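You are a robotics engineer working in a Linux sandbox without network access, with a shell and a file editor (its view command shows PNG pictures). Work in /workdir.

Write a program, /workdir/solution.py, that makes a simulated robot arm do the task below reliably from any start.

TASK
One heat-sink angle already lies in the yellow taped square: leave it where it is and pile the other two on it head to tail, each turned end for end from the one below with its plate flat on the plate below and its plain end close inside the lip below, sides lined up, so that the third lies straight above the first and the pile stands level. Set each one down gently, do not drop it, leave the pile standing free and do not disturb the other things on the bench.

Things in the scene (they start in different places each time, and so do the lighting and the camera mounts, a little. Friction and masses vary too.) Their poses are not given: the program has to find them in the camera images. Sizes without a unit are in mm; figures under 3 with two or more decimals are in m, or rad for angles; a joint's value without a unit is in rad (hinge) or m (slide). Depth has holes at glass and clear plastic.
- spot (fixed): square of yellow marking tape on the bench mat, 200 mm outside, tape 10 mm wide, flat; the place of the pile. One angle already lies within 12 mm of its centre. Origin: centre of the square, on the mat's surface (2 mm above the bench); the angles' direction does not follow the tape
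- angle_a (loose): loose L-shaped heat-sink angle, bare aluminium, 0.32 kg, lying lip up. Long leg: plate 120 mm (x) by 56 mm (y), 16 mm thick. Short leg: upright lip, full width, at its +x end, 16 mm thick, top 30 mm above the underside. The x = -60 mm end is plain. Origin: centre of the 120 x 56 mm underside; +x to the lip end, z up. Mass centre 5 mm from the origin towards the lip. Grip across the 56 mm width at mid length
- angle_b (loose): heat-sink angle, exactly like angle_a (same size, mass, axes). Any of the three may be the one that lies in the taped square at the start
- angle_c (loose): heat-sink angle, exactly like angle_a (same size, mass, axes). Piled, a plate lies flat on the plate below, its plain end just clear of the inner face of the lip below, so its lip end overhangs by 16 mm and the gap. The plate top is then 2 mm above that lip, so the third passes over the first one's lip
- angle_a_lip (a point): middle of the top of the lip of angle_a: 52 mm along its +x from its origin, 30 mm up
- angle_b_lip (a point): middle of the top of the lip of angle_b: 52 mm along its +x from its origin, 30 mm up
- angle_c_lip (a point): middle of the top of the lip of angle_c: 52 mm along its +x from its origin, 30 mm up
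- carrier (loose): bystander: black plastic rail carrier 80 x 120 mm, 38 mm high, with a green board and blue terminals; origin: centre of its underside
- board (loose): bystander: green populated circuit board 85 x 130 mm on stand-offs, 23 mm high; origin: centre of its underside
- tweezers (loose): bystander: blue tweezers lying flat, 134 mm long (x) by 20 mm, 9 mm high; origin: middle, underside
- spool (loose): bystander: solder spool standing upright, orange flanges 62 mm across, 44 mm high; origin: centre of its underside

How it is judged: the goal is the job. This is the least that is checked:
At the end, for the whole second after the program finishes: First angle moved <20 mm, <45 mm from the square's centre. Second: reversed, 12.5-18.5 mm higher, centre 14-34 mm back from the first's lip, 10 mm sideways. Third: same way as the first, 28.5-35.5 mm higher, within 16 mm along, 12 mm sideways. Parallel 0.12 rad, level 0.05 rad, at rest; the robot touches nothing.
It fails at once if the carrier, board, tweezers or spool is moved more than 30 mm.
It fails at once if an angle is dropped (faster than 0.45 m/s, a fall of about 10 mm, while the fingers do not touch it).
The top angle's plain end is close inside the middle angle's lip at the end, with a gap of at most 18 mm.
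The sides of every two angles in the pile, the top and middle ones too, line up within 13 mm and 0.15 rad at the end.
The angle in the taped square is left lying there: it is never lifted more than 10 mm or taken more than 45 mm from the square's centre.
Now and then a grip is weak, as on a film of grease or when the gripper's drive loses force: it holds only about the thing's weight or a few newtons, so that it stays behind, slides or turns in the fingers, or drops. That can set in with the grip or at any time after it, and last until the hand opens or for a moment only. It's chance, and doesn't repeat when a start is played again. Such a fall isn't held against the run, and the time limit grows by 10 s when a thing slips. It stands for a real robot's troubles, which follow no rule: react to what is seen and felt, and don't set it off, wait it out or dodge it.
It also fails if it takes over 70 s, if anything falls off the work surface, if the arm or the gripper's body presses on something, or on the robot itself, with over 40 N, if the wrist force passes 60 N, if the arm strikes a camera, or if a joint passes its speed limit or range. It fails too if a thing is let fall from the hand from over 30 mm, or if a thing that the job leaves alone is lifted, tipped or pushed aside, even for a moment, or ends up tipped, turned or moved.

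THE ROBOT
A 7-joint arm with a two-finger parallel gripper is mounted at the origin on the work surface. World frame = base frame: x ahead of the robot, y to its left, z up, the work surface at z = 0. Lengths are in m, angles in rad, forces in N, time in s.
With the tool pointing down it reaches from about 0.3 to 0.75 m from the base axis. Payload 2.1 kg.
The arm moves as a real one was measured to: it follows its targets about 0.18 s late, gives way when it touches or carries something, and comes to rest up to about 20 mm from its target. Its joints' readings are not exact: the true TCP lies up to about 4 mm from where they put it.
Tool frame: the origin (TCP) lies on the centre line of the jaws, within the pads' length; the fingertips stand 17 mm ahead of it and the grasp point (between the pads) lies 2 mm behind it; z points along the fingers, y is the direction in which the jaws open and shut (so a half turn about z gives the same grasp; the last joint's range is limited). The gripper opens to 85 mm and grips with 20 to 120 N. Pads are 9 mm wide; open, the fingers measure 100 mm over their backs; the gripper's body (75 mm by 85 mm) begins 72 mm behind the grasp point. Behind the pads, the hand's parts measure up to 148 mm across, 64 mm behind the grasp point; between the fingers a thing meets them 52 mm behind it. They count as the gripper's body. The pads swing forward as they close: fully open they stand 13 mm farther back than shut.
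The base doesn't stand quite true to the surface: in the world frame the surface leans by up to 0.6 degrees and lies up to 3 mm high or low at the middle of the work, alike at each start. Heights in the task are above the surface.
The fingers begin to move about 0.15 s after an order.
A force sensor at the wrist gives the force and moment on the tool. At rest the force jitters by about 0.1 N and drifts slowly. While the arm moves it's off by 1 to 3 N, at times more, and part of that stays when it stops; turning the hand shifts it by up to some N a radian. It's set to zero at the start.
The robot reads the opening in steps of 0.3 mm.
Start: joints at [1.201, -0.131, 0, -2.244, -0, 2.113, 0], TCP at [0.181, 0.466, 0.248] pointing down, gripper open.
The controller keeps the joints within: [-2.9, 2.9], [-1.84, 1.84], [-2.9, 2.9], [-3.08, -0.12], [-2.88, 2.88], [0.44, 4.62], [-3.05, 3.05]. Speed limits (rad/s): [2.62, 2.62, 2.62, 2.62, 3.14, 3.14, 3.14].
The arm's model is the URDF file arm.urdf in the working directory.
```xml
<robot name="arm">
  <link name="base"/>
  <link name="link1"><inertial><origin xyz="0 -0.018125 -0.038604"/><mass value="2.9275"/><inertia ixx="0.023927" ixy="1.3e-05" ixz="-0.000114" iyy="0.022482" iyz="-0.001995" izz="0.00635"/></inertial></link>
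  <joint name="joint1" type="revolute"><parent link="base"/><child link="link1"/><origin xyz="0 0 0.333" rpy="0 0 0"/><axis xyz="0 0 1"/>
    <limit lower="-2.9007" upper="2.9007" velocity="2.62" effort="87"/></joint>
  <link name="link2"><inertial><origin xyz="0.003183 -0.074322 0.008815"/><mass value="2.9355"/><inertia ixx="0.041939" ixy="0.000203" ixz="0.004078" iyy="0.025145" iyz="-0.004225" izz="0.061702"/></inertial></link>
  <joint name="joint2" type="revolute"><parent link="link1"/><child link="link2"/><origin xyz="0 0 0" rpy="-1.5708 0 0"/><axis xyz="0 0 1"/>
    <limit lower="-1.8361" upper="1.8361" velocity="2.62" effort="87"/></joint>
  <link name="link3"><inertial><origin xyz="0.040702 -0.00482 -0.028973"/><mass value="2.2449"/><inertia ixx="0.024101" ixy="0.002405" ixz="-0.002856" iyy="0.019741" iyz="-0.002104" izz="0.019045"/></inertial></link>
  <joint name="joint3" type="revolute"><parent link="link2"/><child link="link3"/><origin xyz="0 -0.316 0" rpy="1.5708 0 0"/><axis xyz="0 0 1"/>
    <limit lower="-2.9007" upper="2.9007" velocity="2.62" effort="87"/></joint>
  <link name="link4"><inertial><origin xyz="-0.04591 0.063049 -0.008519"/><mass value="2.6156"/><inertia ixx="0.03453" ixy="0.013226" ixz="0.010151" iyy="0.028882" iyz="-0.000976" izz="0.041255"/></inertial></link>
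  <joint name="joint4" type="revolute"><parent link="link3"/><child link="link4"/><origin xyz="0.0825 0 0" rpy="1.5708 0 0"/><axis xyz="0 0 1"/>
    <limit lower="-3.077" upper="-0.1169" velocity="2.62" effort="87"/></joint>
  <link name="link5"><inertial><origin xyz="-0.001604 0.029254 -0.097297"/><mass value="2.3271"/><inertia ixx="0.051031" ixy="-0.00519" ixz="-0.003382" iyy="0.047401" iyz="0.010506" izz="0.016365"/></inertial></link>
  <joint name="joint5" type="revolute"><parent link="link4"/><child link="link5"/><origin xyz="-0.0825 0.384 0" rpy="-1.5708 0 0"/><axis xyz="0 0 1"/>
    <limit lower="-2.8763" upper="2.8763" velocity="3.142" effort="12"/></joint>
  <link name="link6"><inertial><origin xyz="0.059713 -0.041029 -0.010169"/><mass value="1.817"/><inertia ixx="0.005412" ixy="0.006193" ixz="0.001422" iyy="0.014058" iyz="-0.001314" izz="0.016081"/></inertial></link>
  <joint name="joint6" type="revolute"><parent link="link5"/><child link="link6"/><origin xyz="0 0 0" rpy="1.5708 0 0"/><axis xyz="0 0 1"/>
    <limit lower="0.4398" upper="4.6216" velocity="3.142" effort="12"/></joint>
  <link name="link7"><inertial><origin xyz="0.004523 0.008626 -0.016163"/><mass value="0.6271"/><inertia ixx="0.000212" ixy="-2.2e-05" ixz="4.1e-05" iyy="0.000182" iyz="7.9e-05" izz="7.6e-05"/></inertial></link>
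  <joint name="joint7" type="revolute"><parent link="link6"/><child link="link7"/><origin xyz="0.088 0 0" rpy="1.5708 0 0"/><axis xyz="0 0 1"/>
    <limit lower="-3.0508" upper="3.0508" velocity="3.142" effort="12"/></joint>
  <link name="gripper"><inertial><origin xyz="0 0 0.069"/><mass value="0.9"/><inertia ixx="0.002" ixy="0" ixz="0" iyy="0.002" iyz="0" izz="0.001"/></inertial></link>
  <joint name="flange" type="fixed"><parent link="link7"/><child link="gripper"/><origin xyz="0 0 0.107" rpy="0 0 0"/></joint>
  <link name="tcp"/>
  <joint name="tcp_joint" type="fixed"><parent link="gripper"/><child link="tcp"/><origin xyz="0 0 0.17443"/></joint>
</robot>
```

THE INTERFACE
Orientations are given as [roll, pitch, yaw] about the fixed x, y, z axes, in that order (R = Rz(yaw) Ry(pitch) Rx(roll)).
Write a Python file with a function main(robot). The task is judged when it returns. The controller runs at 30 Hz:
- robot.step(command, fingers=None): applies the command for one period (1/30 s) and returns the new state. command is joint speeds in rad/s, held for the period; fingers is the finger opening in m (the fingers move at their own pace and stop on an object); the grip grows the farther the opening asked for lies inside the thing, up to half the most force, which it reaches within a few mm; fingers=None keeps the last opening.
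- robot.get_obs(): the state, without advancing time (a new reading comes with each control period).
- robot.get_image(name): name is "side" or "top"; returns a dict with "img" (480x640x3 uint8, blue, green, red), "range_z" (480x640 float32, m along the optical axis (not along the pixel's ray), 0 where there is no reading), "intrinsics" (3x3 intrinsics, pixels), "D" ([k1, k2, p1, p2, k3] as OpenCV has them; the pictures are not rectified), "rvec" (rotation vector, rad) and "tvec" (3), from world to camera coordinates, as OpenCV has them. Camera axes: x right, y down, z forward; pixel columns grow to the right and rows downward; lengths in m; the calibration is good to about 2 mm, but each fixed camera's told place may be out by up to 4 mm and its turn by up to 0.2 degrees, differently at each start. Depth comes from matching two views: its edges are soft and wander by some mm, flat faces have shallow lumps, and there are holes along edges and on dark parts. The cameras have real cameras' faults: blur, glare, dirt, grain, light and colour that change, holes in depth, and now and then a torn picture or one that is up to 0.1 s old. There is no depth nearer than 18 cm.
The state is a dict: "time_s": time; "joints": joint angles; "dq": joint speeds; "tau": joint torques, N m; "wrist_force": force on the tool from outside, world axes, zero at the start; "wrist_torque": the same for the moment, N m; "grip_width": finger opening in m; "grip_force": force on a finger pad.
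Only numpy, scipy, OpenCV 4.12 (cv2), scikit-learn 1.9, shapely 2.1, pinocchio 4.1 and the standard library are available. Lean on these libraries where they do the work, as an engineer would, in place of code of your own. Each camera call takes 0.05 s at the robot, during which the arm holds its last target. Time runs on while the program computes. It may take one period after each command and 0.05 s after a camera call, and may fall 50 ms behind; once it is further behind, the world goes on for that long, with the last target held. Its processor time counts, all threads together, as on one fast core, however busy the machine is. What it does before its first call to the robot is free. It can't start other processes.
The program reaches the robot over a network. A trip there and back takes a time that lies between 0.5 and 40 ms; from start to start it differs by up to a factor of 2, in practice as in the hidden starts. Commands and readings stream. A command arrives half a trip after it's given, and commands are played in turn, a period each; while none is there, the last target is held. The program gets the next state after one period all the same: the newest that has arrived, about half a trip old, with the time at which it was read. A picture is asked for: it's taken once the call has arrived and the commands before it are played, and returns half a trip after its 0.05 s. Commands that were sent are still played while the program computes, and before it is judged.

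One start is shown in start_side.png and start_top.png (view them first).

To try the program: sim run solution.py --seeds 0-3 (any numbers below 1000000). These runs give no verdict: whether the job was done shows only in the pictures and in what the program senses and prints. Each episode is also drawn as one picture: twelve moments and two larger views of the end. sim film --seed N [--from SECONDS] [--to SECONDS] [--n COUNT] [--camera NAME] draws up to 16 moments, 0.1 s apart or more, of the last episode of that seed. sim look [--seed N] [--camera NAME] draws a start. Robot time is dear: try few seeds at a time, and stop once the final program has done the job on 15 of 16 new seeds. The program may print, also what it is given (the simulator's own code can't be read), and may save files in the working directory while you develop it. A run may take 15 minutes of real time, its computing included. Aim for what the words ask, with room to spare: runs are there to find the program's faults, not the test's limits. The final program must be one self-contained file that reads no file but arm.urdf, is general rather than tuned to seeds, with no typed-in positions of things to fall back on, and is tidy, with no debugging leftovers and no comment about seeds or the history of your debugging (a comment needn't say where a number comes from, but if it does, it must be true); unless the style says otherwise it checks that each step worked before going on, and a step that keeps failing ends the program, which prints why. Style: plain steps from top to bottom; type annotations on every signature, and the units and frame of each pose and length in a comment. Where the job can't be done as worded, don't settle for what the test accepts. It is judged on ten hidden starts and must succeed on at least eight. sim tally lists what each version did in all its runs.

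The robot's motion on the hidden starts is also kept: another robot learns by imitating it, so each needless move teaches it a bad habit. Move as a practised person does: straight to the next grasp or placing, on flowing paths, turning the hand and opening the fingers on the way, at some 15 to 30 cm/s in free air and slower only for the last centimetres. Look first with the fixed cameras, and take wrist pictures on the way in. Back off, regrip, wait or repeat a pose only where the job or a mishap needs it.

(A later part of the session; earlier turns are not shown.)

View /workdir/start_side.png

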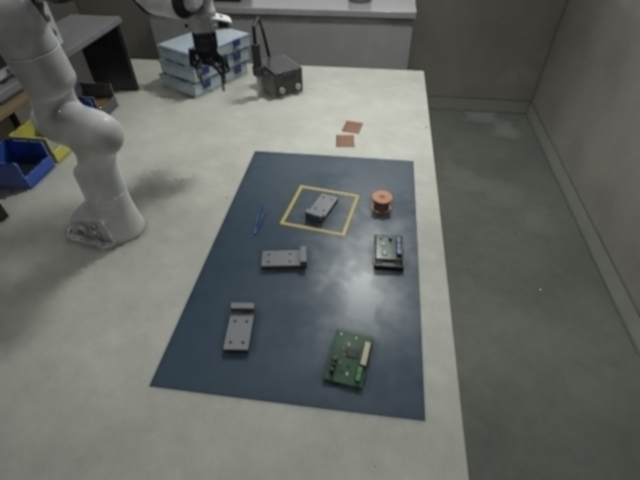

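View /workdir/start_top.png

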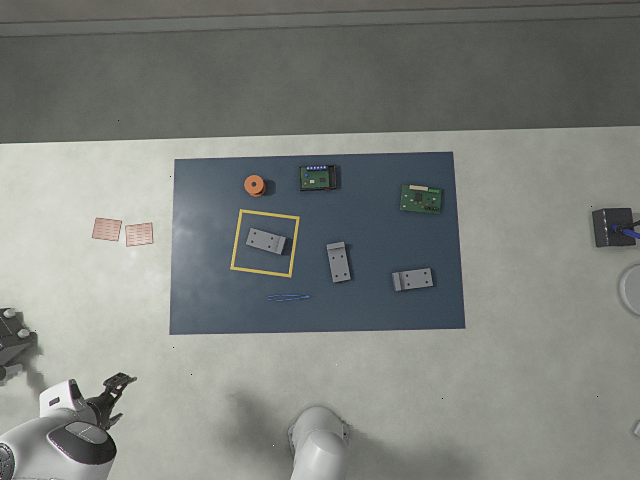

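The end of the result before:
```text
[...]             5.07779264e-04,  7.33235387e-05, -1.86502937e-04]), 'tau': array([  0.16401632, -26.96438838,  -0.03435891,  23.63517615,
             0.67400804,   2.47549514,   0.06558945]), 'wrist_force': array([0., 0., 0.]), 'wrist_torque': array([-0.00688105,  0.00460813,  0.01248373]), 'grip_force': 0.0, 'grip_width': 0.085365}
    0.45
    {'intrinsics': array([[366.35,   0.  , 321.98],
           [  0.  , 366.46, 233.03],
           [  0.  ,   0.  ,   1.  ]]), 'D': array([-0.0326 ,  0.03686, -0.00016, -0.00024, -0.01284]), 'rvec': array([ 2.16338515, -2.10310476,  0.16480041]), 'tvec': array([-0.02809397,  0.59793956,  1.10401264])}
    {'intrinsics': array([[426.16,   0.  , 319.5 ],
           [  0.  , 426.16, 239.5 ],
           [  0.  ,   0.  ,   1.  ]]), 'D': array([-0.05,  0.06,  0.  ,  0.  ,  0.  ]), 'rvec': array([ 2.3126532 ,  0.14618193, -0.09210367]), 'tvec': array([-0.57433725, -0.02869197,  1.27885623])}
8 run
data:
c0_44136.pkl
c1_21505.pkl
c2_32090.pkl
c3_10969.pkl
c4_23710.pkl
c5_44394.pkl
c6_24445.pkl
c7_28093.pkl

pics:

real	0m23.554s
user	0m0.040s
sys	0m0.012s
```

```bash
cd /workdir; cat > viz.py <<'E'
import numpy as np,cv2,pickle,glob
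fs=sorted(glob.glob('data/c*.pkl'))
def cloud(im):
    K,D=im['intrinsics'],im['D']
    u,v=np.meshgrid(np.arange(640.),np.arange(480.))
    n=cv2.undistortPoints(np.stack([u,v],-1).reshape(-1,1,2),K,D).reshape(480,640,2)
    z=im['range_z']; P=np.dstack([n*z[...,None],z])
    R=cv2.Rodrigues(im['rvec'])[0]
    return (P-im['tvec'].ravel())@R
rows=[];rows2=[]
for f in fs:
    d=pickle.load(open(f,'rb'))
    for n,box,rr in(('top',(160,140,480,340),rows),('side',(130,130,450,430),rows2)):
        im=d[n][0];W=cloud(im)
        h=cv2.applyColorMap(np.clip((W[...,2]+.01)/.05*255,0,255).astype('u1'),cv2.COLORMAP_JET);h[im['range_z']==0]=0
        x0,y0,x1,y1=box
        rr.append(cv2.resize(np.hstack([im['img'][y0:y1,x0:x1],h[y0:y1,x0:x1]]),None,fx=2.5,fy=2.5,interpolation=cv2.INTER_NEAREST))
cv2.imwrite('t1.png',np.vstack(rows[:4]));cv2.imwrite('t2.png',np.vstack(rows[4:]));cv2.imwrite('s1.png',np.vstack(rows2[:3]))
E
python viz.py
```

View /workdir/t1.png

View /workdir/t2.png

View /workdir/s1.png

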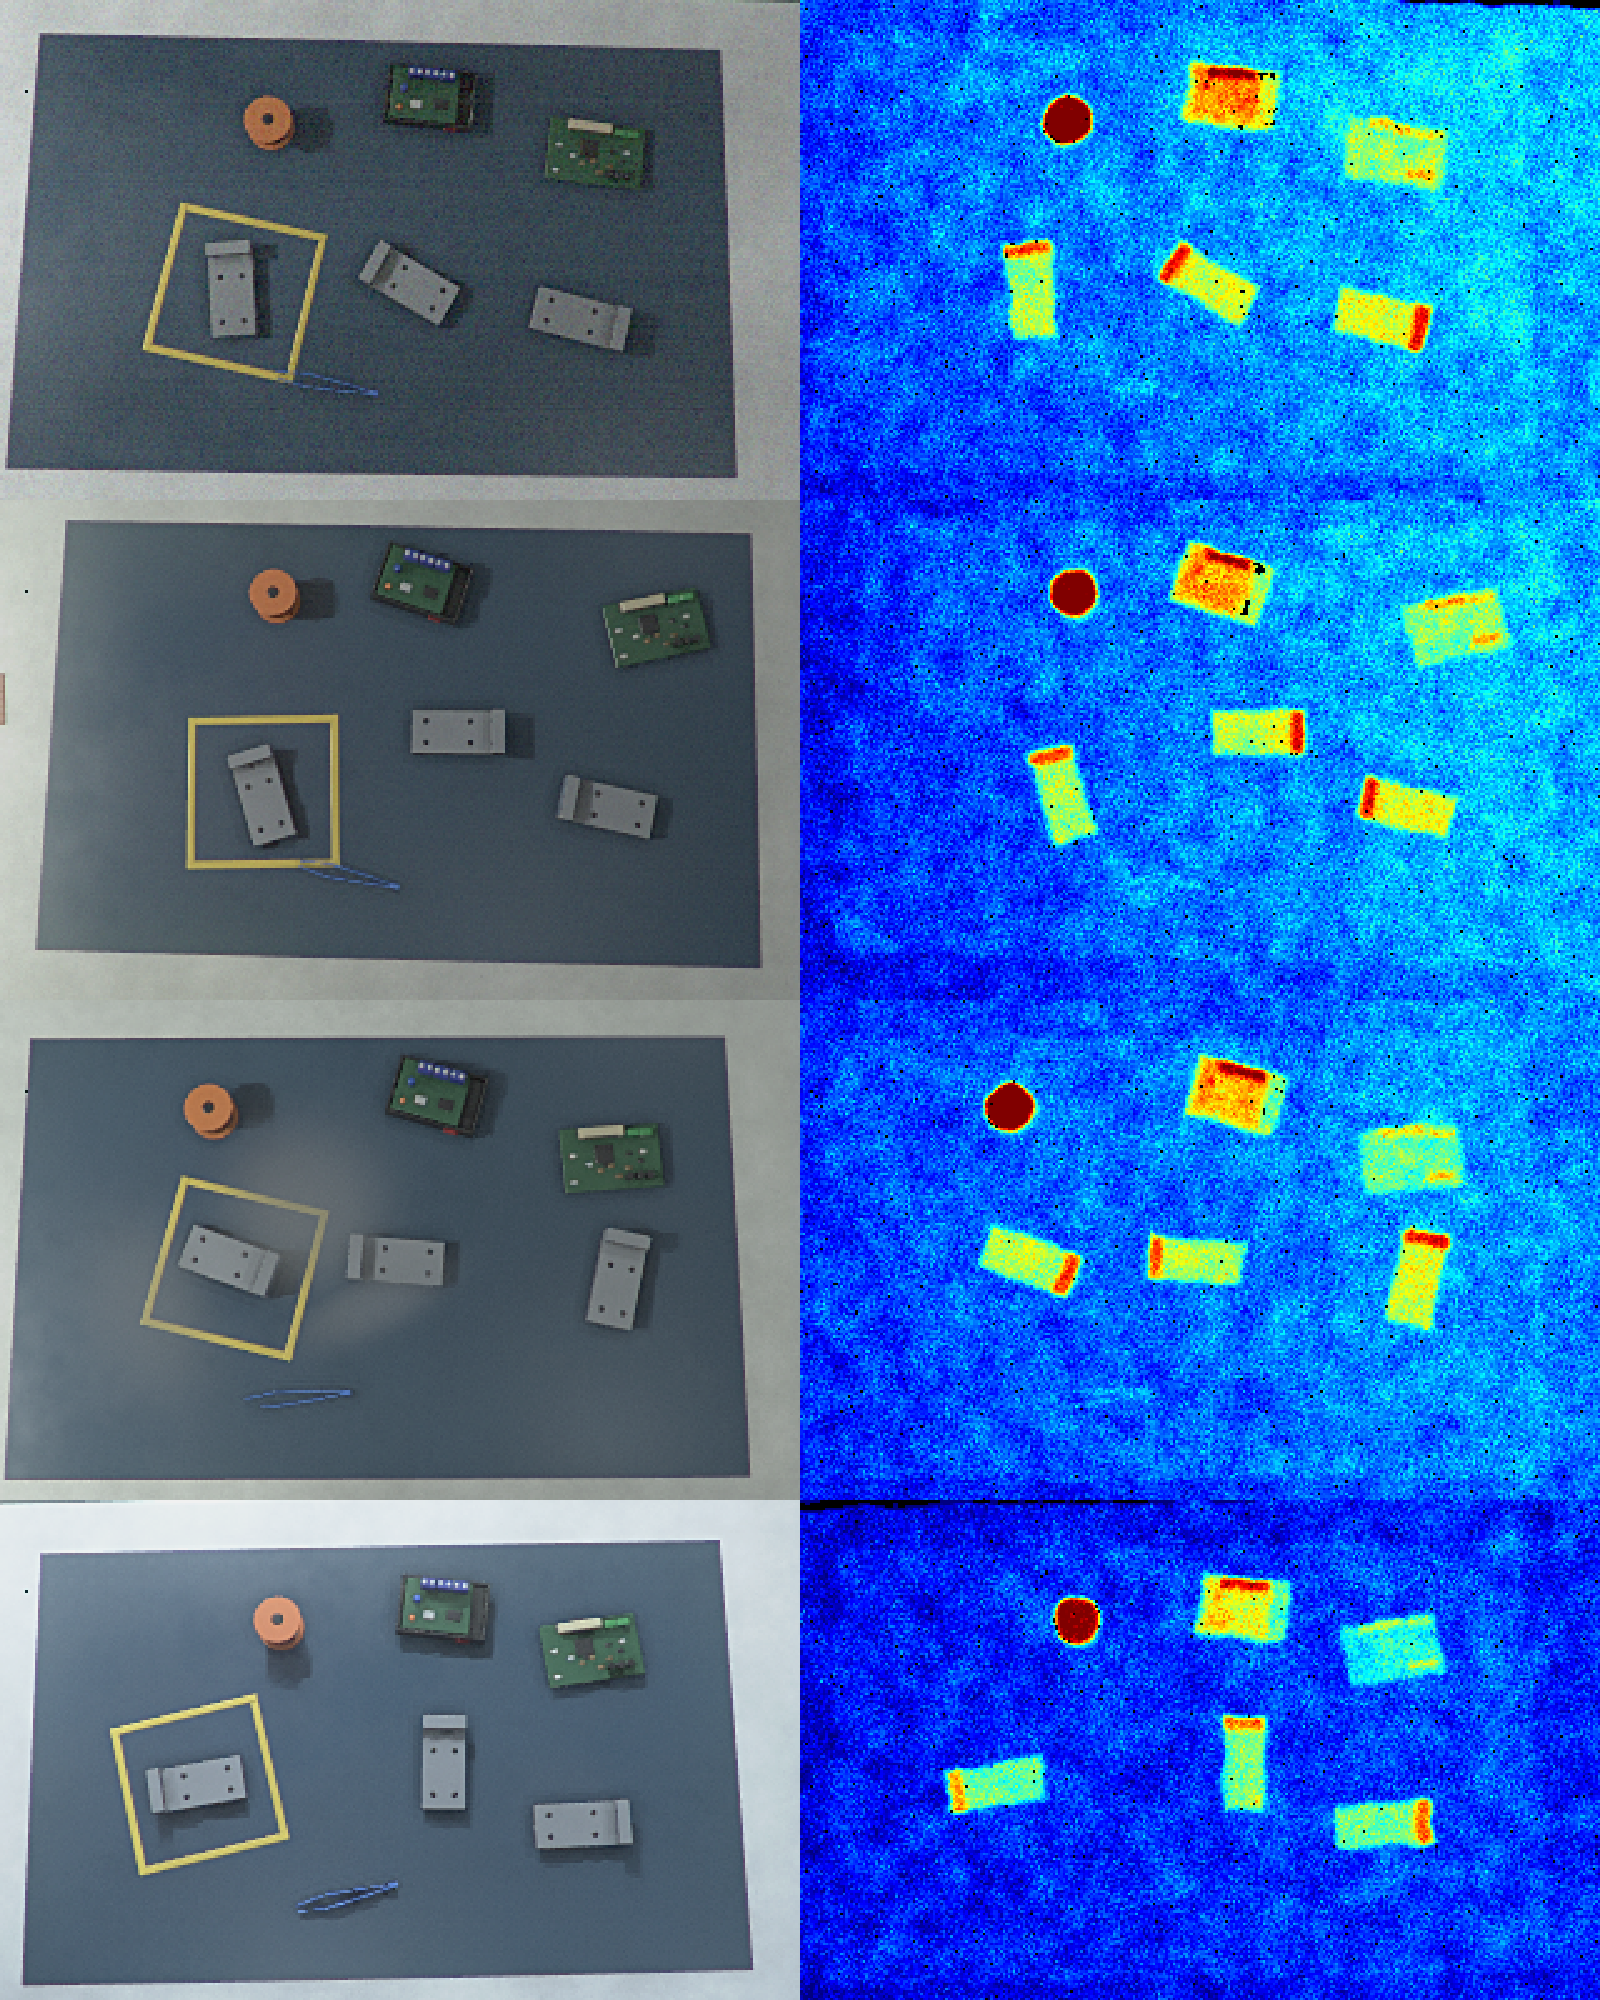

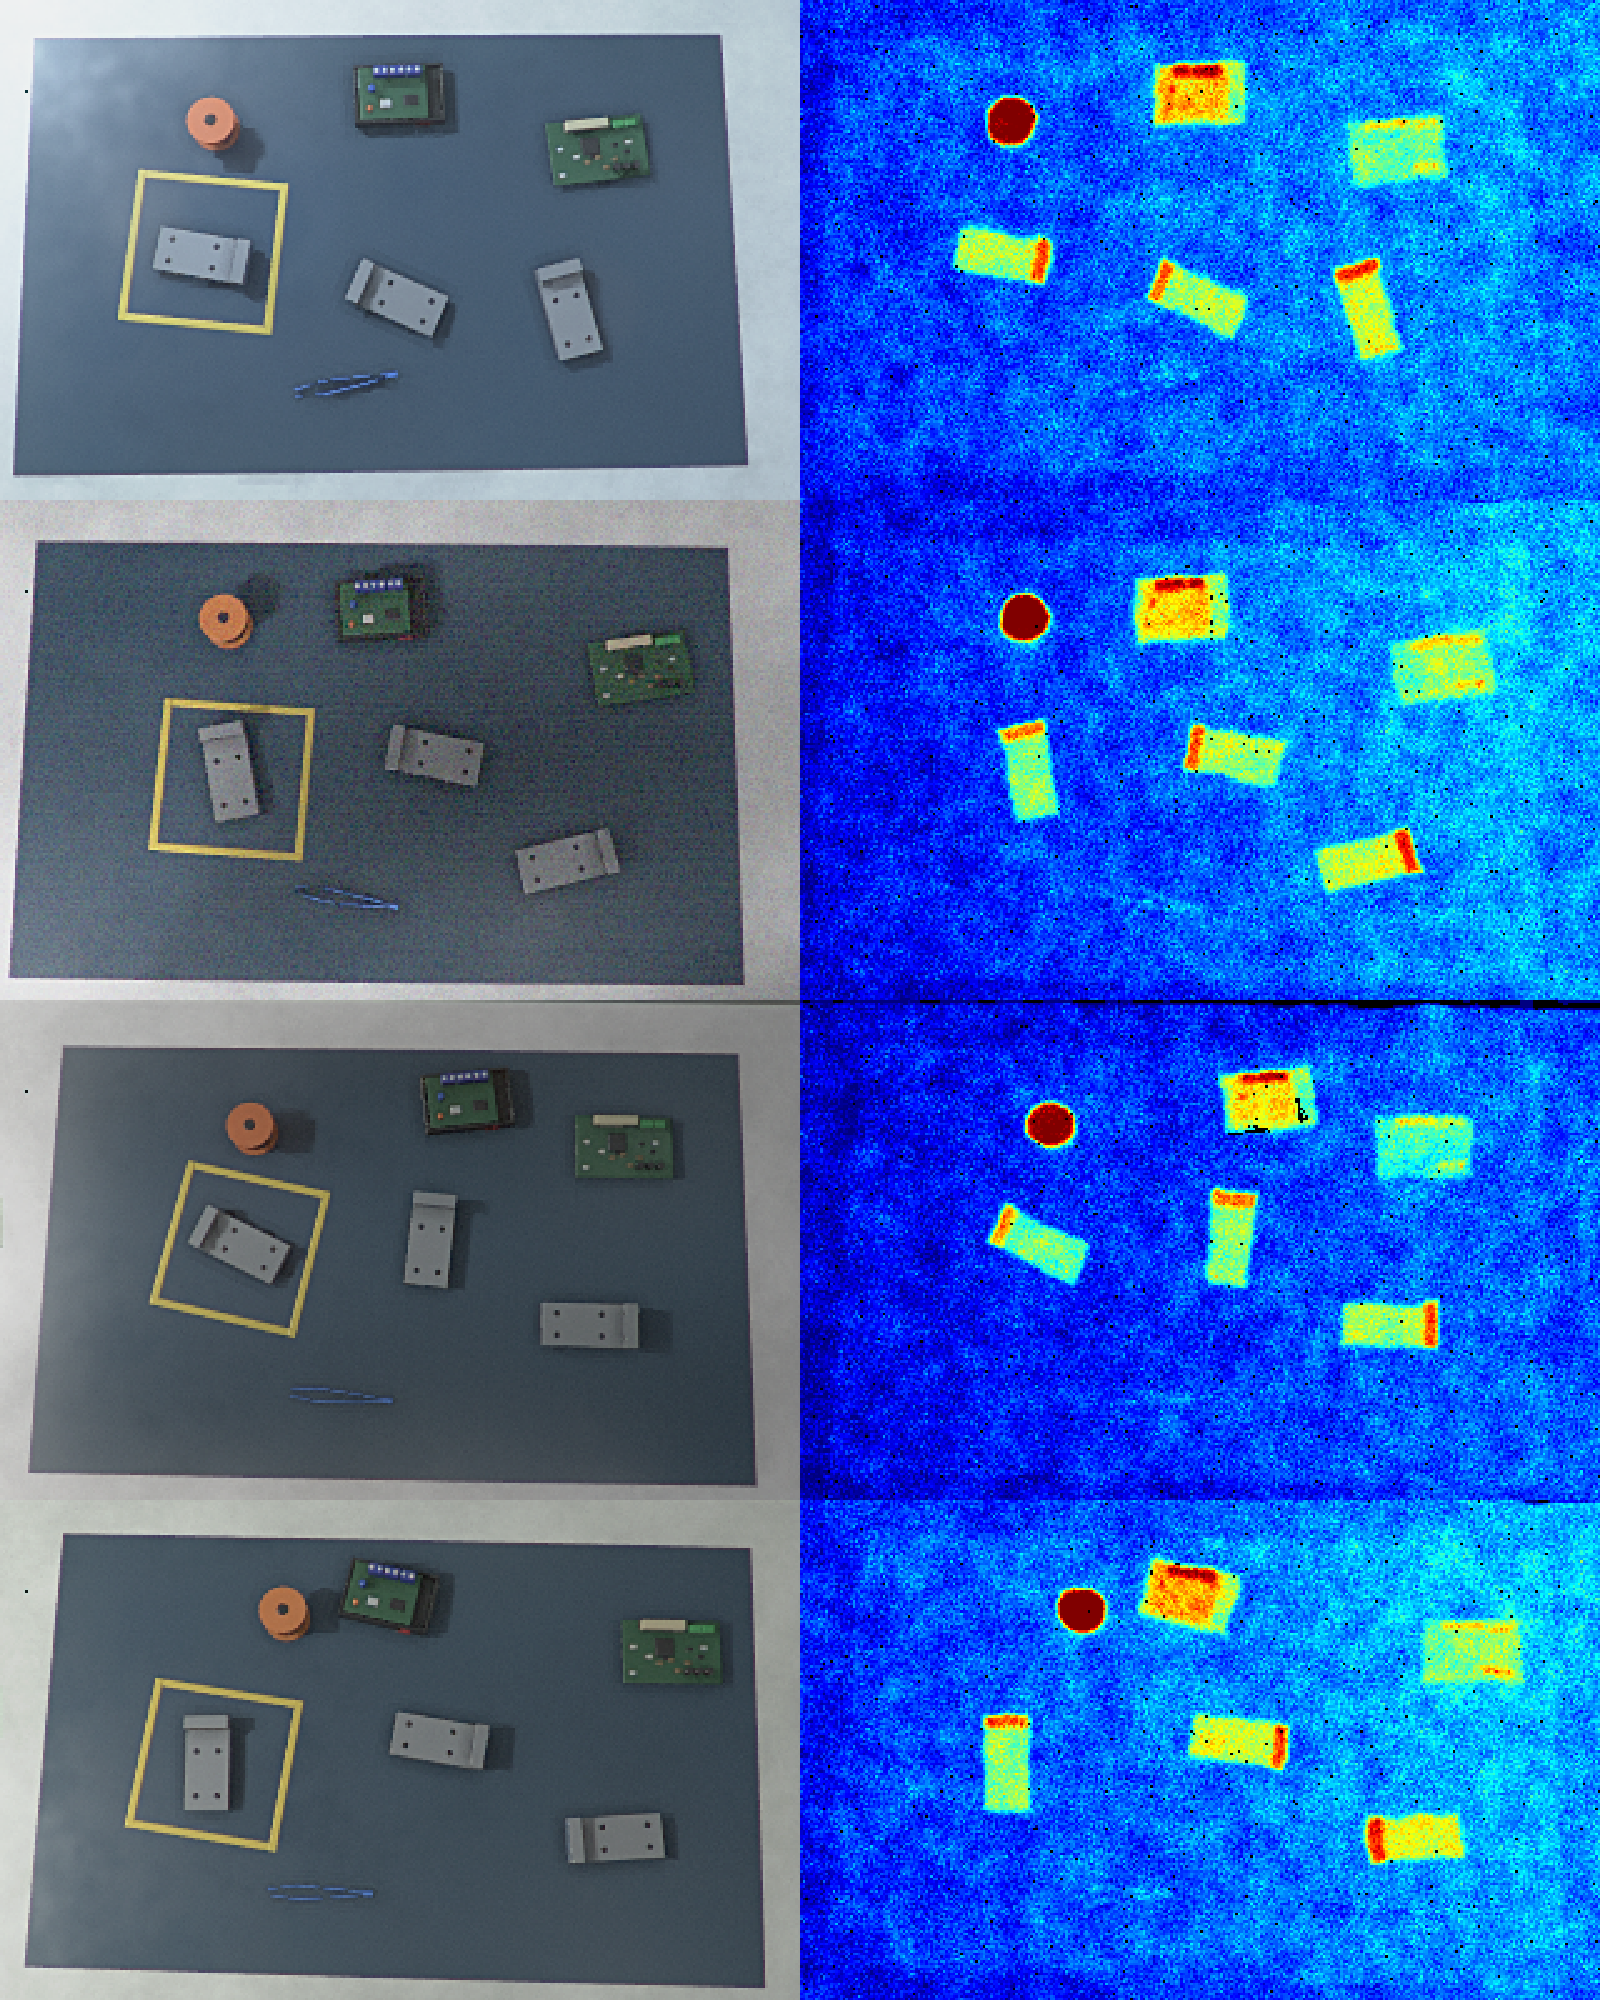

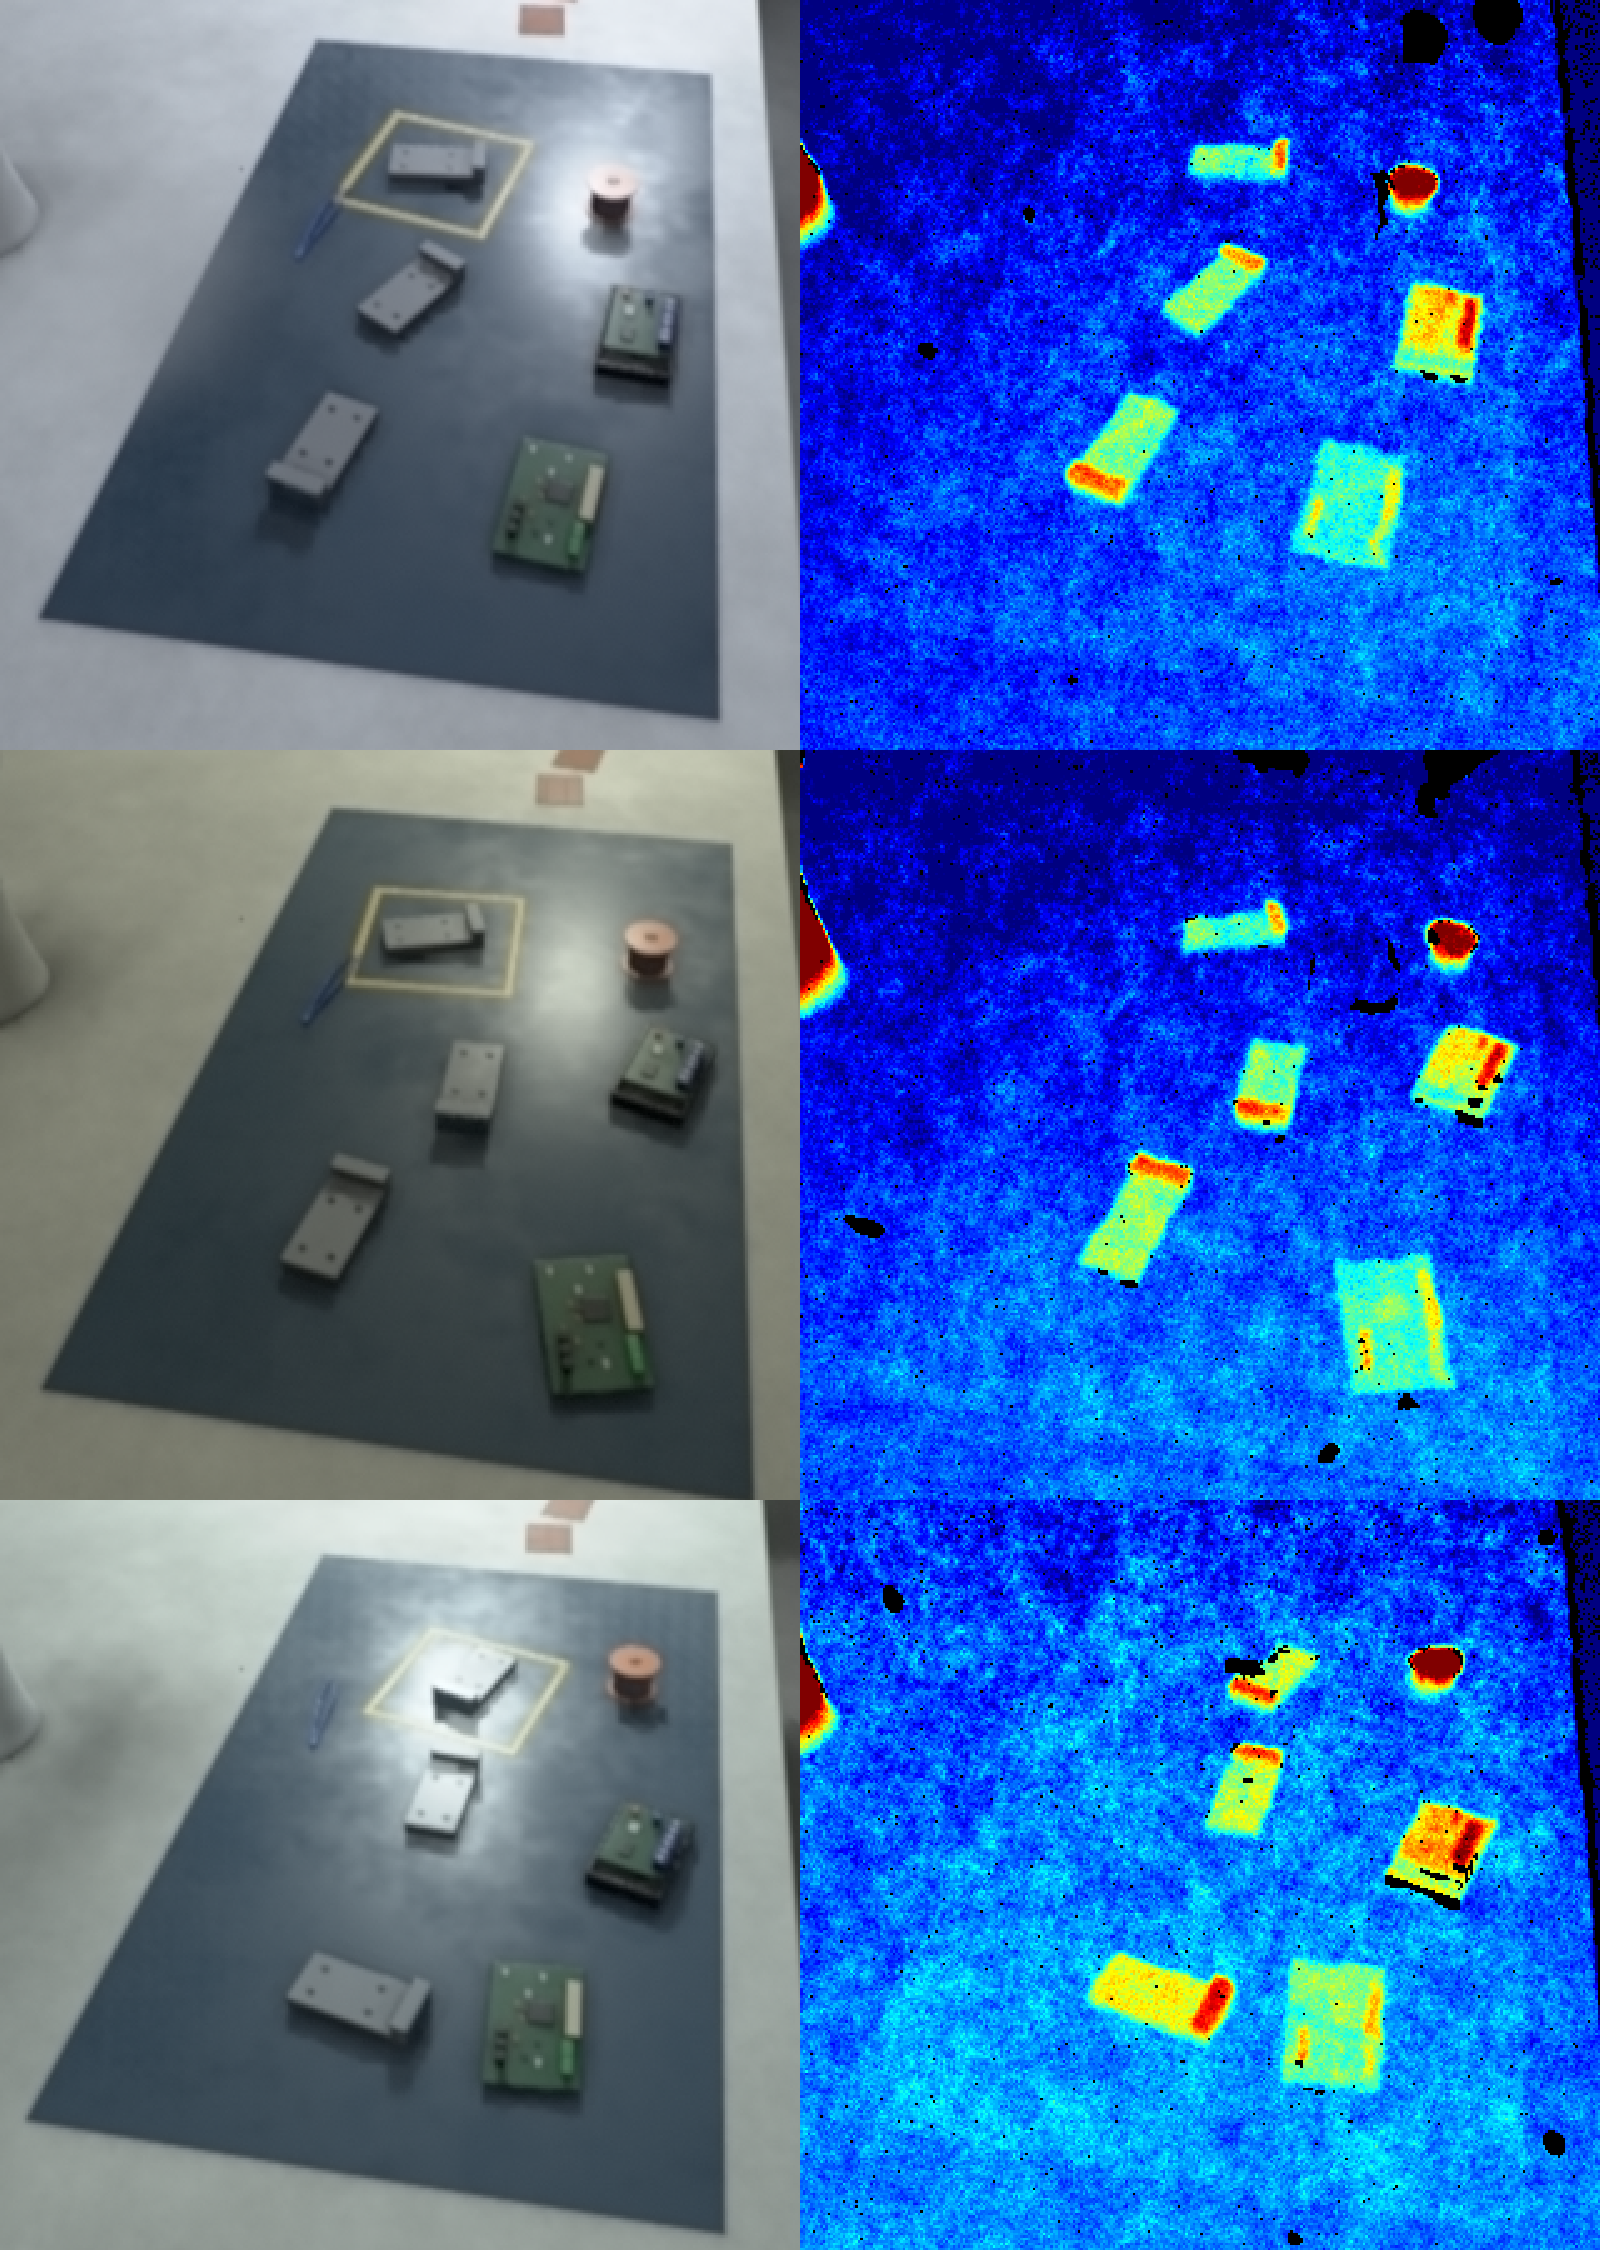

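```bash
cd /workdir; cat > an1.py <<'E'
import numpy as np,cv2,pickle,glob
np.set_printoptions(precision=2,suppress=True,linewidth=160)
exec(open('viz.py').read().split('rows=[]')[0])
for f in fs:
    d=pickle.load(open(f,'rb'));print(f)
    for n in('top','side'):
      R=cv2.Rodrigues(d[n][0]['rvec'])[0];print(n,-R.T@d[n][0]['tvec'])
      for im in d[n][:3]:
        W=cloud(im);m=(abs(W[...,0]-.52)<.22)&(abs(W[...,1]+.03)<.4)&(abs(W[...,2])<.06)&(im['range_z']>0)
        P=W[m];A=np.c_[P[:,0]-.5,P[:,1],np.ones(len(P))];k=abs(P[:,2]-np.median(P[:,2]))<.01
        for i in range(4):
            c=np.linalg.lstsq(A[k],P[k,2],rcond=None)[0];r=P[:,2]-A@c;k=abs(r)<.005
        H=W[...,2]-(c[0]*(W[...,0]-.5)+c[1]*W[...,1]+c[2])
        N,L=cv2.connectedComponents((m&(H>.009)).astype('u1'));out=[]
        for j in range(1,N):
            Q=W[L==j]
            if len(Q)<200: continue
            (x,y),(a,b),t=cv2.minAreaRect(Q[:,:2].astype('f4')*1000)
            if abs(max(a,b)-120)<15 and min(a,b)<72: out.append((x,y,max(a,b),min(a,b),np.median(H[L==j])*1000))
        out.sort(key=lambda o:o[1])
        print('  ',c*1000,'%.1f'%(r[k].std()*1000),*[np.array(o).round(1) for o in out])
E
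python an1.py
```

```text
data/c0_44136.pkl
top [0.43 0.   1.21]
   [ 5.45 -6.89  2.78] 2.2 [ 709.6 -287.   132.2   63.    11.7] [ 504.1 -267.3  123.5   65.5   15.6] [546.7 -39.5 130.8  62.1  16. ] [534.  191.2 127.2  64.4  15.6]
   [ 5.06 -6.86  2.81] 2.3 [ 708.7 -287.   133.2   62.2   11.7] [ 503.1 -268.5  126.8   60.8   15.9] [546.  -36.4 130.2  60.3  16.8] [535.9 194.9 127.8  65.6  15.4]
   [ 4.55 -6.95  2.81] 2.2 [ 708.8 -283.9  132.4   62.    12. ] [ 501.1 -266.9  125.2   61.4   16.2] [546.  -38.6 128.5  60.8  16.3] [534.6 191.8 128.8  65.5  16.2]
side [ 0.73 -0.85  0.85]
   [ 6.24 -6.03 -2.23] 2.2 [ 710.8 -285.9  129.    62.9   11.1] [ 498.  -256.6  131.9   68.9   16.1]
   [ 6.11 -5.57 -2.15] 2.2 [ 713.  -284.3  125.4   58.6   11.1] [ 498.4 -256.   131.2   67.5   17. ]
   [ 6.99 -5.84 -2.11] 2.1 [ 709.5 -285.8  127.1   62.2   11.1] [ 497.3 -257.1  129.1   67.8   17. ]
data/c1_21505.pkl
top [ 0.44 -0.01  1.21]
   [ 2.64 -8.68  2.29] 2.2 [ 497.4 -269.7  122.    58.3   15.5] [592.2 -76.6 118.4  62.7  15.5] [506.1 178.7 128.5  59.9  16.1]
   [ 2.46 -8.73  2.33] 2.3 [ 500.5 -270.2  121.8   61.3   16. ] [595.  -76.7 125.1  63.9  15.5] [506.  178.3 126.2  61.7  15.9]
   [ 1.9  -8.76  2.28] 2.2 [ 724.9 -339.8  124.3   55.5   11.5] [ 498.8 -270.8  126.7   59.7   16.3] [593.3 -75.1 121.4  59.8  15.6] [505.5 180.3 132.9  61.5  16.1]
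side [ 0.71 -0.84  0.81]
   [  3.35 -10.57  -2.46] 2.1 [ 715.9 -342.5  130.1   48.4   11.3] [590.  -72.7 131.5  61.8  16.2]
   [  3.17 -10.24  -2.32] 2.1 [ 715.7 -333.8  116.6   48.5   11.3]
   [  2.99 -10.47  -2.39] 2.1 [ 716.  -341.8  130.4   47.8   11.1] [589.6 -70.5 133.7  62.9  15.8]
data/c2_32090.pkl
top [ 0.43 -0.02  1.18]
   [ 2.86 -5.42  1.56] 2.2 [ 551.1 -307.2  128.8   64.    16. ] [573.7 -22.6 125.3  57.8  15.3] [574.8 189.5 128.2  60.4  17. ]
   [ 3.1  -5.82  1.61] 2.2 [ 551.  -306.7  125.7   60.8   16.1] [574.4 -22.3 126.2  59.5  15.1] [575.4 191.3 125.1  62.   16.5]
   [ 2.71 -5.65  1.59] 2.2 [ 551.3 -308.   125.9   66.8   16.3] [ 695.4 -307.   132.9   58.8   11.2] [574.7 -21.7 128.4  61.9  15.6] [575.5 190.1 124.5  62.   16. ]
side [ 0.73 -0.87  0.81]
   [-0.92 -4.25  2.7 ] 2.1
   [-1.52 -4.46  2.58] 2.1
   [-1.02 -4.88  2.59] 2.1
data/c3_10969.pkl
top [ 0.42 -0.01  1.2 ]
   [ 2.26 -3.56 -1.83] 2.3 [ 706.9 -275.2  130.5   65.2   11.1] [ 484.6 -251.3  129.2   62.    15.7] [567.6 -71.9 125.9  59.6  16.4] [545.7 253.8 130.8  58.6  16.4]
   [ 3.09 -3.5  -1.73] 2.2 [ 709.1 -275.1  132.8   68.9   11. ] [ 484.6 -252.8  131.7   58.9   16. ] [569.  -74.8 129.9  62.   16. ] [546.7 254.8 129.1  65.3  16.3]
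   [ 2.5  -3.24 -1.72] 2.3 [ 709.8 -277.6  125.4   68.3   11.2] [ 484.2 -253.5  131.2   61.8   15.5] [567.9 -71.5 132.2  59.6  15.9] [546.7 254.3 128.3  62.7  16. ]
side [ 0.73 -0.85  0.83]
   [ 1.27 -7.99 -0.  ] 2.1 [ 708.6 -282.4  129.7   66.3   10.9] [ 483.5 -256.2  128.2   63.4   16.5]
   [ 1.24 -6.86  0.22] 2.1 [ 712.2 -284.6  132.3   66.5   11.1] [ 487.4 -254.6  127.7   63.2   17. ]
   [ 1.17 -7.6   0.24] 2.1 [ 486.1 -255.4  128.5   62.4   16.3]
data/c4_23710.pkl
top [ 0.42 -0.    1.19]
   [ 1.97 -5.84  1.29] 2.2 [ 498.1 -240.8  126.1   64.2   16.5] [514.7 -19.9 127.9  61.7  15.9] [576.8 230.6 125.4  64.3  17. ]
   [ 2.33 -6.47  1.32] 2.2 [ 499.3 -237.9  125.2   65.    16.3] [515.  -17.8 128.5  57.7  15.8] [574.  233.  125.3  61.4  16.9]
   [ 2.39 -6.15  1.33] 2.2 [ 498.9 -237.8  124.5   65.6   15.8] [514.2 -18.3 126.9  59.5  15.6] [575.8 233.1 126.4  60.7  16.8]
side [ 0.72 -0.85  0.83]
   [ 2.93 -4.95  3.83] 2.1
   [ 3.05 -4.47  3.96] 2.2
   [ 3.62 -5.46  3.8 ] 2.1 [ 498.1 -237.4  125.3   70.8   15.5]
data/c5_44394.pkl
top [ 0.45 -0.03  1.19]
   [  3.41 -10.56   0.61] 2.2 [ 450.5 -246.5  126.5   58.9   15.7] [584.1 -73.8 126.9  65.1  15.1] [562.4 191.5 126.2  62.2  16.4]
   [  3.24 -10.14   0.62] 2.3 [ 452.6 -244.6  124.6   61.5   16. ] [583.7 -73.4 126.6  63.8  15.6] [562.9 193.4 128.9  65.6  17. ]
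   [  2.89 -10.15   0.59] 2.2 [ 451.1 -245.9  126.8   61.4   16. ] [583.7 -73.3 126.1  63.2  15.8] [561.6 191.2 124.9  63.   16.7]
side [ 0.73 -0.87  0.83]
   [ 4.19 -6.56  0.74] 2.2 [ 451.2 -239.2  130.    62.1   16.2]
   [ 5.03 -6.99  0.75] 2.2 [ 453.6 -238.9  129.2   62.8   15.9]
   [ 4.15 -6.85  0.79] 2.2 [ 451.3 -239.2  129.2   63.3   16.2]
data/c6_24445.pkl
top [ 0.42 -0.03  1.21]
   [ 0.7  -7.18 -1.35] 2.2 [ 495.7 -257.2  127.8   58.7   16.4] [608.5 -47.9 129.5  61.2  16.6] [596.7 205.4 131.3  60.6  16.4]
   [ 0.9  -7.07 -1.39] 2.3 [ 716.2 -307.9  123.6   47.6   11.4] [ 496.1 -257.7  126.7   61.8   16.4] [607.4 -48.7 127.2  61.6  16.9] [597.2 206.7 132.6  60.6  16.1]
   [ 0.87 -6.87 -1.44] 2.3 [ 716.1 -305.6  124.7   47.4   11.7] [ 495.7 -257.5  127.2   61.4   16.3] [606.2 -51.  127.1  63.9  17.1] [596.4 207.7 134.   62.1  16.6]
side [ 0.75 -0.88  0.84]
   [ 2.03 -4.19  0.88] 2.2 [ 716.4 -307.1  127.2   46.9   11.8] [ 494.1 -256.7  123.4   66.6   16. ]
   [ 0.64 -4.31  0.87] 2.2 [ 716.9 -305.4  131.8   46.    11.5] [ 492.9 -254.3  130.1   67.2   15.5]
   [ 2.38 -3.99  0.82] 2.2 [ 716.5 -307.9  128.1   46.8   11.4] [ 493.9 -255.2  127.6   65.2   15.8]
data/c7_28093.pkl
top [ 0.41 -0.02  1.19]
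   [ 5.05 -7.91  1.86] 2.2 [ 709.3 -357.8  127.6   60.4   11.2] [ 479.1 -278.1  125.3   60.6   16.4] [596.7 -54.  127.4  60.3  16.4] [559.9 247.  127.8  59.5  15.6]
   [ 4.97 -7.94  1.75] 2.2 [ 711.7 -355.1  131.    57.5   11.5] [ 478.2 -281.   127.2   58.4   16. ] [596.1 -55.  125.4  62.8  16.1] [562.  248.  125.6  66.1  16.4]
   [ 4.58 -7.77  1.8 ] 2.2 [ 710.8 -357.4  127.7   58.    11.8] [ 479.5 -280.8  122.1   61.2   16. ] [597.8 -53.9 126.3  61.5  16.5] [560.6 245.9 128.   63.6  16.1]
side [ 0.72 -0.87  0.83]
   [ 2.06 -7.14 -0.17] 2.2 [ 711.3 -355.8  129.2   57.3   11.2]
   [ 3.72 -7.1  -0.23] 2.2 [ 710.1 -355.3  129.    59.7   10.8] [592.4 -50.4 129.7  61.9  17. ]
   [ 3.04 -7.44 -0.4 ] 2.1 [ 710.1 -355.4  129.4   59.8   11.2]
```

```bash
cd /workdir; mkdir -p log; cat > exp1.py <<'E'
import numpy as np,cv2,pickle,pinocchio as pin,os
from scipy.spatial.transform import Rotation as Rot
model=pin.buildModelFromUrdf('arm.urdf');data=model.createData();F=model.getFrameId('tcp')
DT=1/30
def cloud(im):
    K,D=im['intrinsics'],im['D']
    u,v=np.meshgrid(np.arange(640.),np.arange(480.))
    n=cv2.undistortPoints(np.stack([u,v],-1).reshape(-1,1,2),K,D).reshape(480,640,2)
    z=im['range_z']; P=np.dstack([n*z[...,None],z])
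    return (P-im['tvec'].ravel())@cv2.Rodrigues(im['rvec'])[0]
def fk(q):
    pin.framesForwardKinematics(model,data,q);return data.oMf[F].translation.copy(),data.oMf[F].rotation.copy()
def ik(q,x):
    R=Rot.from_euler('xyz',[np.pi,0,x[3]]).as_matrix();q=q.copy()
    for i in range(4):
        p,r=fk(q);e=np.r_[x[:3]-p,pin.log3(R@r.T)]
        J=pin.computeFrameJacobian(model,data,q,F,pin.LOCAL_WORLD_ALIGNED);k=[0,1,3,4,5,6]
        q[k]+=np.linalg.solve(J[:,k],e)
    return q
def main(robot):
    ims={n:[robot.get_image(n) for i in range(3)] for n in('top','side')}
    im=ims['top'][0];W=cloud(im);m=(abs(W[...,0]-.52)<.24)&(abs(W[...,1]+.03)<.4)&(abs(W[...,2])<.06)&(im['range_z']>0)
    P=W[m];A=np.c_[P[:,:2],np.ones(len(P))];k=abs(P[:,2]-np.median(P[:,2]))<.01
    for i in range(4):
        c=np.linalg.lstsq(A[k],P[k,2],rcond=None)[0];k=abs(P[:,2]-A@c)<.005
    H=W[...,2]-W[...,:2]@c[:2]-c[2]
    N,L=cv2.connectedComponents((m&(H>.008)).astype('u1'));out=[]
    for j in range(1,N):
        Q=W[L==j];h=H[L==j]
        if len(Q)>400 and .014<np.median(h)<.019:
            mu=Q[:,:2].mean(0);u=np.linalg.eigh(np.cov(Q[:,:2].T))[1][:,1]
            if ((Q[h>.024,:2]-mu)@u).mean()<0:u=-u
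            out.append(np.r_[mu,mu@c[:2]+c[2],np.arctan2(u[1],u[0])])
    out.sort(key=lambda o:-o[1]);print(out)
    log=[];shots=[];S={'q':np.array([1.201,-0.131,0,-2.244,0,2.113,0]),'b':np.zeros(7)};S['c']=S['q'].copy()
    S['x']=np.r_[fk(S['q'])[0],1.201];hist=[S['q']]*8
    def tick(x,f=None,ki=0):
        S['q']=ik(S['q'],x);S['x']=x;hist.append(S['q'])
        o=robot.get_obs();S['b']+=ki*DT*(hist[-8]-o['joints'])
        c=S['q']+S['b'];o=robot.step((c-S['c'])/DT,f);S['c']=c
        log.append(dict(o,x=x,qr=S['q'],qc=c))
    def move(x,T,ki=0):
        a=S['x'];n=int(T*30)
        for i in range(1,n+1):
            s=i/n;tick(a+(x-a)*s**3*(10-15*s+6*s*s),ki=ki)
    def wait(T,f=None,ki=0):
        for i in range(int(T*30)):tick(S['x'],f,ki)
    def shot():shots.append((robot.get_obs(),{n:[robot.get_image(n) for i in range(2)] for n in('top','side')}))
    w=lambda a:(a+np.pi/2)%np.pi-np.pi/2
    b=out[0];a=out[1];u=lambda p:np.r_[np.cos(p[3]),np.sin(p[3]),0,0];Z=np.array([0,0,1.,0])
    g=a+.005*u(a)+.017*Z;g[3]=w(a[3]);turn=(b[3]-a[3])%(2*np.pi)-np.pi
    p=b-.028*u(b)+.033*Z;p[3]=g[3]+turn
    if abs(p[3])>2.6: s=np.sign(p[3])*np.pi;p[3]-=s;g[3]-=s
    move(g+.06*Z,2.5);wait(1);wait(1.5,ki=2);move(g,1.2,ki=2);wait(1,ki=2);shot();wait(1.2,.04)
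    move(g+.06*Z,1);wait(1);move(p+.04*Z,2.2,ki=2);wait(1,ki=2);shot()
    move(p+.018*Z,.6,ki=2);wait(.6,ki=2);shot()
    wait(.3);f0=log[-1]['wrist_force'][2]
    for i in range(90):
        tick(S['x']-.015*DT*Z)
        if log[-1]['wrist_force'][2]-f0>8:break
    wait(.6);shot();wait(1,.085);move(p+.12*Z,1);wait(.5);shot()
    pickle.dump(dict(log=log,shots=shots,ims=ims,out=out),open('log/e1_%d.pkl'%int(abs(im['tvec'][0])*1e6),'wb'))
E
sim run exp1.py --seeds 0-2; ls log run*
```

```text
seed 0: ran (23.31 s)
  peaks (forces smoothed over 0.04 s; joint_speed as a share of its limit): {'wrist_N': 8.92, 'joint_speed': 0.41}
  printed:
    [array([ 5.73398230e-01,  1.88219640e-01,  7.09949672e-04, -1.92122310e+00]), array([ 0.57346339, -0.02027253,  0.00186506,  1.50299908]), array([ 0.55064261, -0.3047762 ,  0.00335285, -0.25586348])]
seed 1: ran (22.85 s, 0.16 s of it while the program computed)
  peaks (forces smoothed over 0.04 s; joint_speed as a share of its limit): {'wrist_N': 7.43, 'joint_speed': 0.51}
  printed:
    [array([ 0.54536041,  0.25275027, -0.00266019,  1.74506606]), array([ 0.56839128, -0.07232799, -0.00143132, -0.00957564]), array([ 4.83523225e-01, -2.52100693e-01, -1.03797537e-03, -1.51620533e+00])]
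seed 2: ran (23.02 s, 0.07 s of it while the program computed)
  peaks (forces smoothed over 0.04 s; joint_speed as a share of its limit): {'wrist_N': 8.36, 'joint_speed': 0.48}
  printed:
    [array([0.53409176, 0.19084071, 0.00155742, 0.10166071]), array([ 0.54521471, -0.0376462 ,  0.00321534,  1.05074329]), array([ 0.50199269, -0.26681498,  0.00452328, -1.79476856])]
seed 0 drawn, picture: /workdir/pics/film_11_0.png
seed 1 drawn, picture: /workdir/pics/film_11_1.png
seed 2 drawn, picture: /workdir/pics/film_11_2.png
3 run
log:
e1_10969.pkl
e1_32090.pkl
e1_44136.pkl
ls: cannot access 'run*': No such file or directory
```

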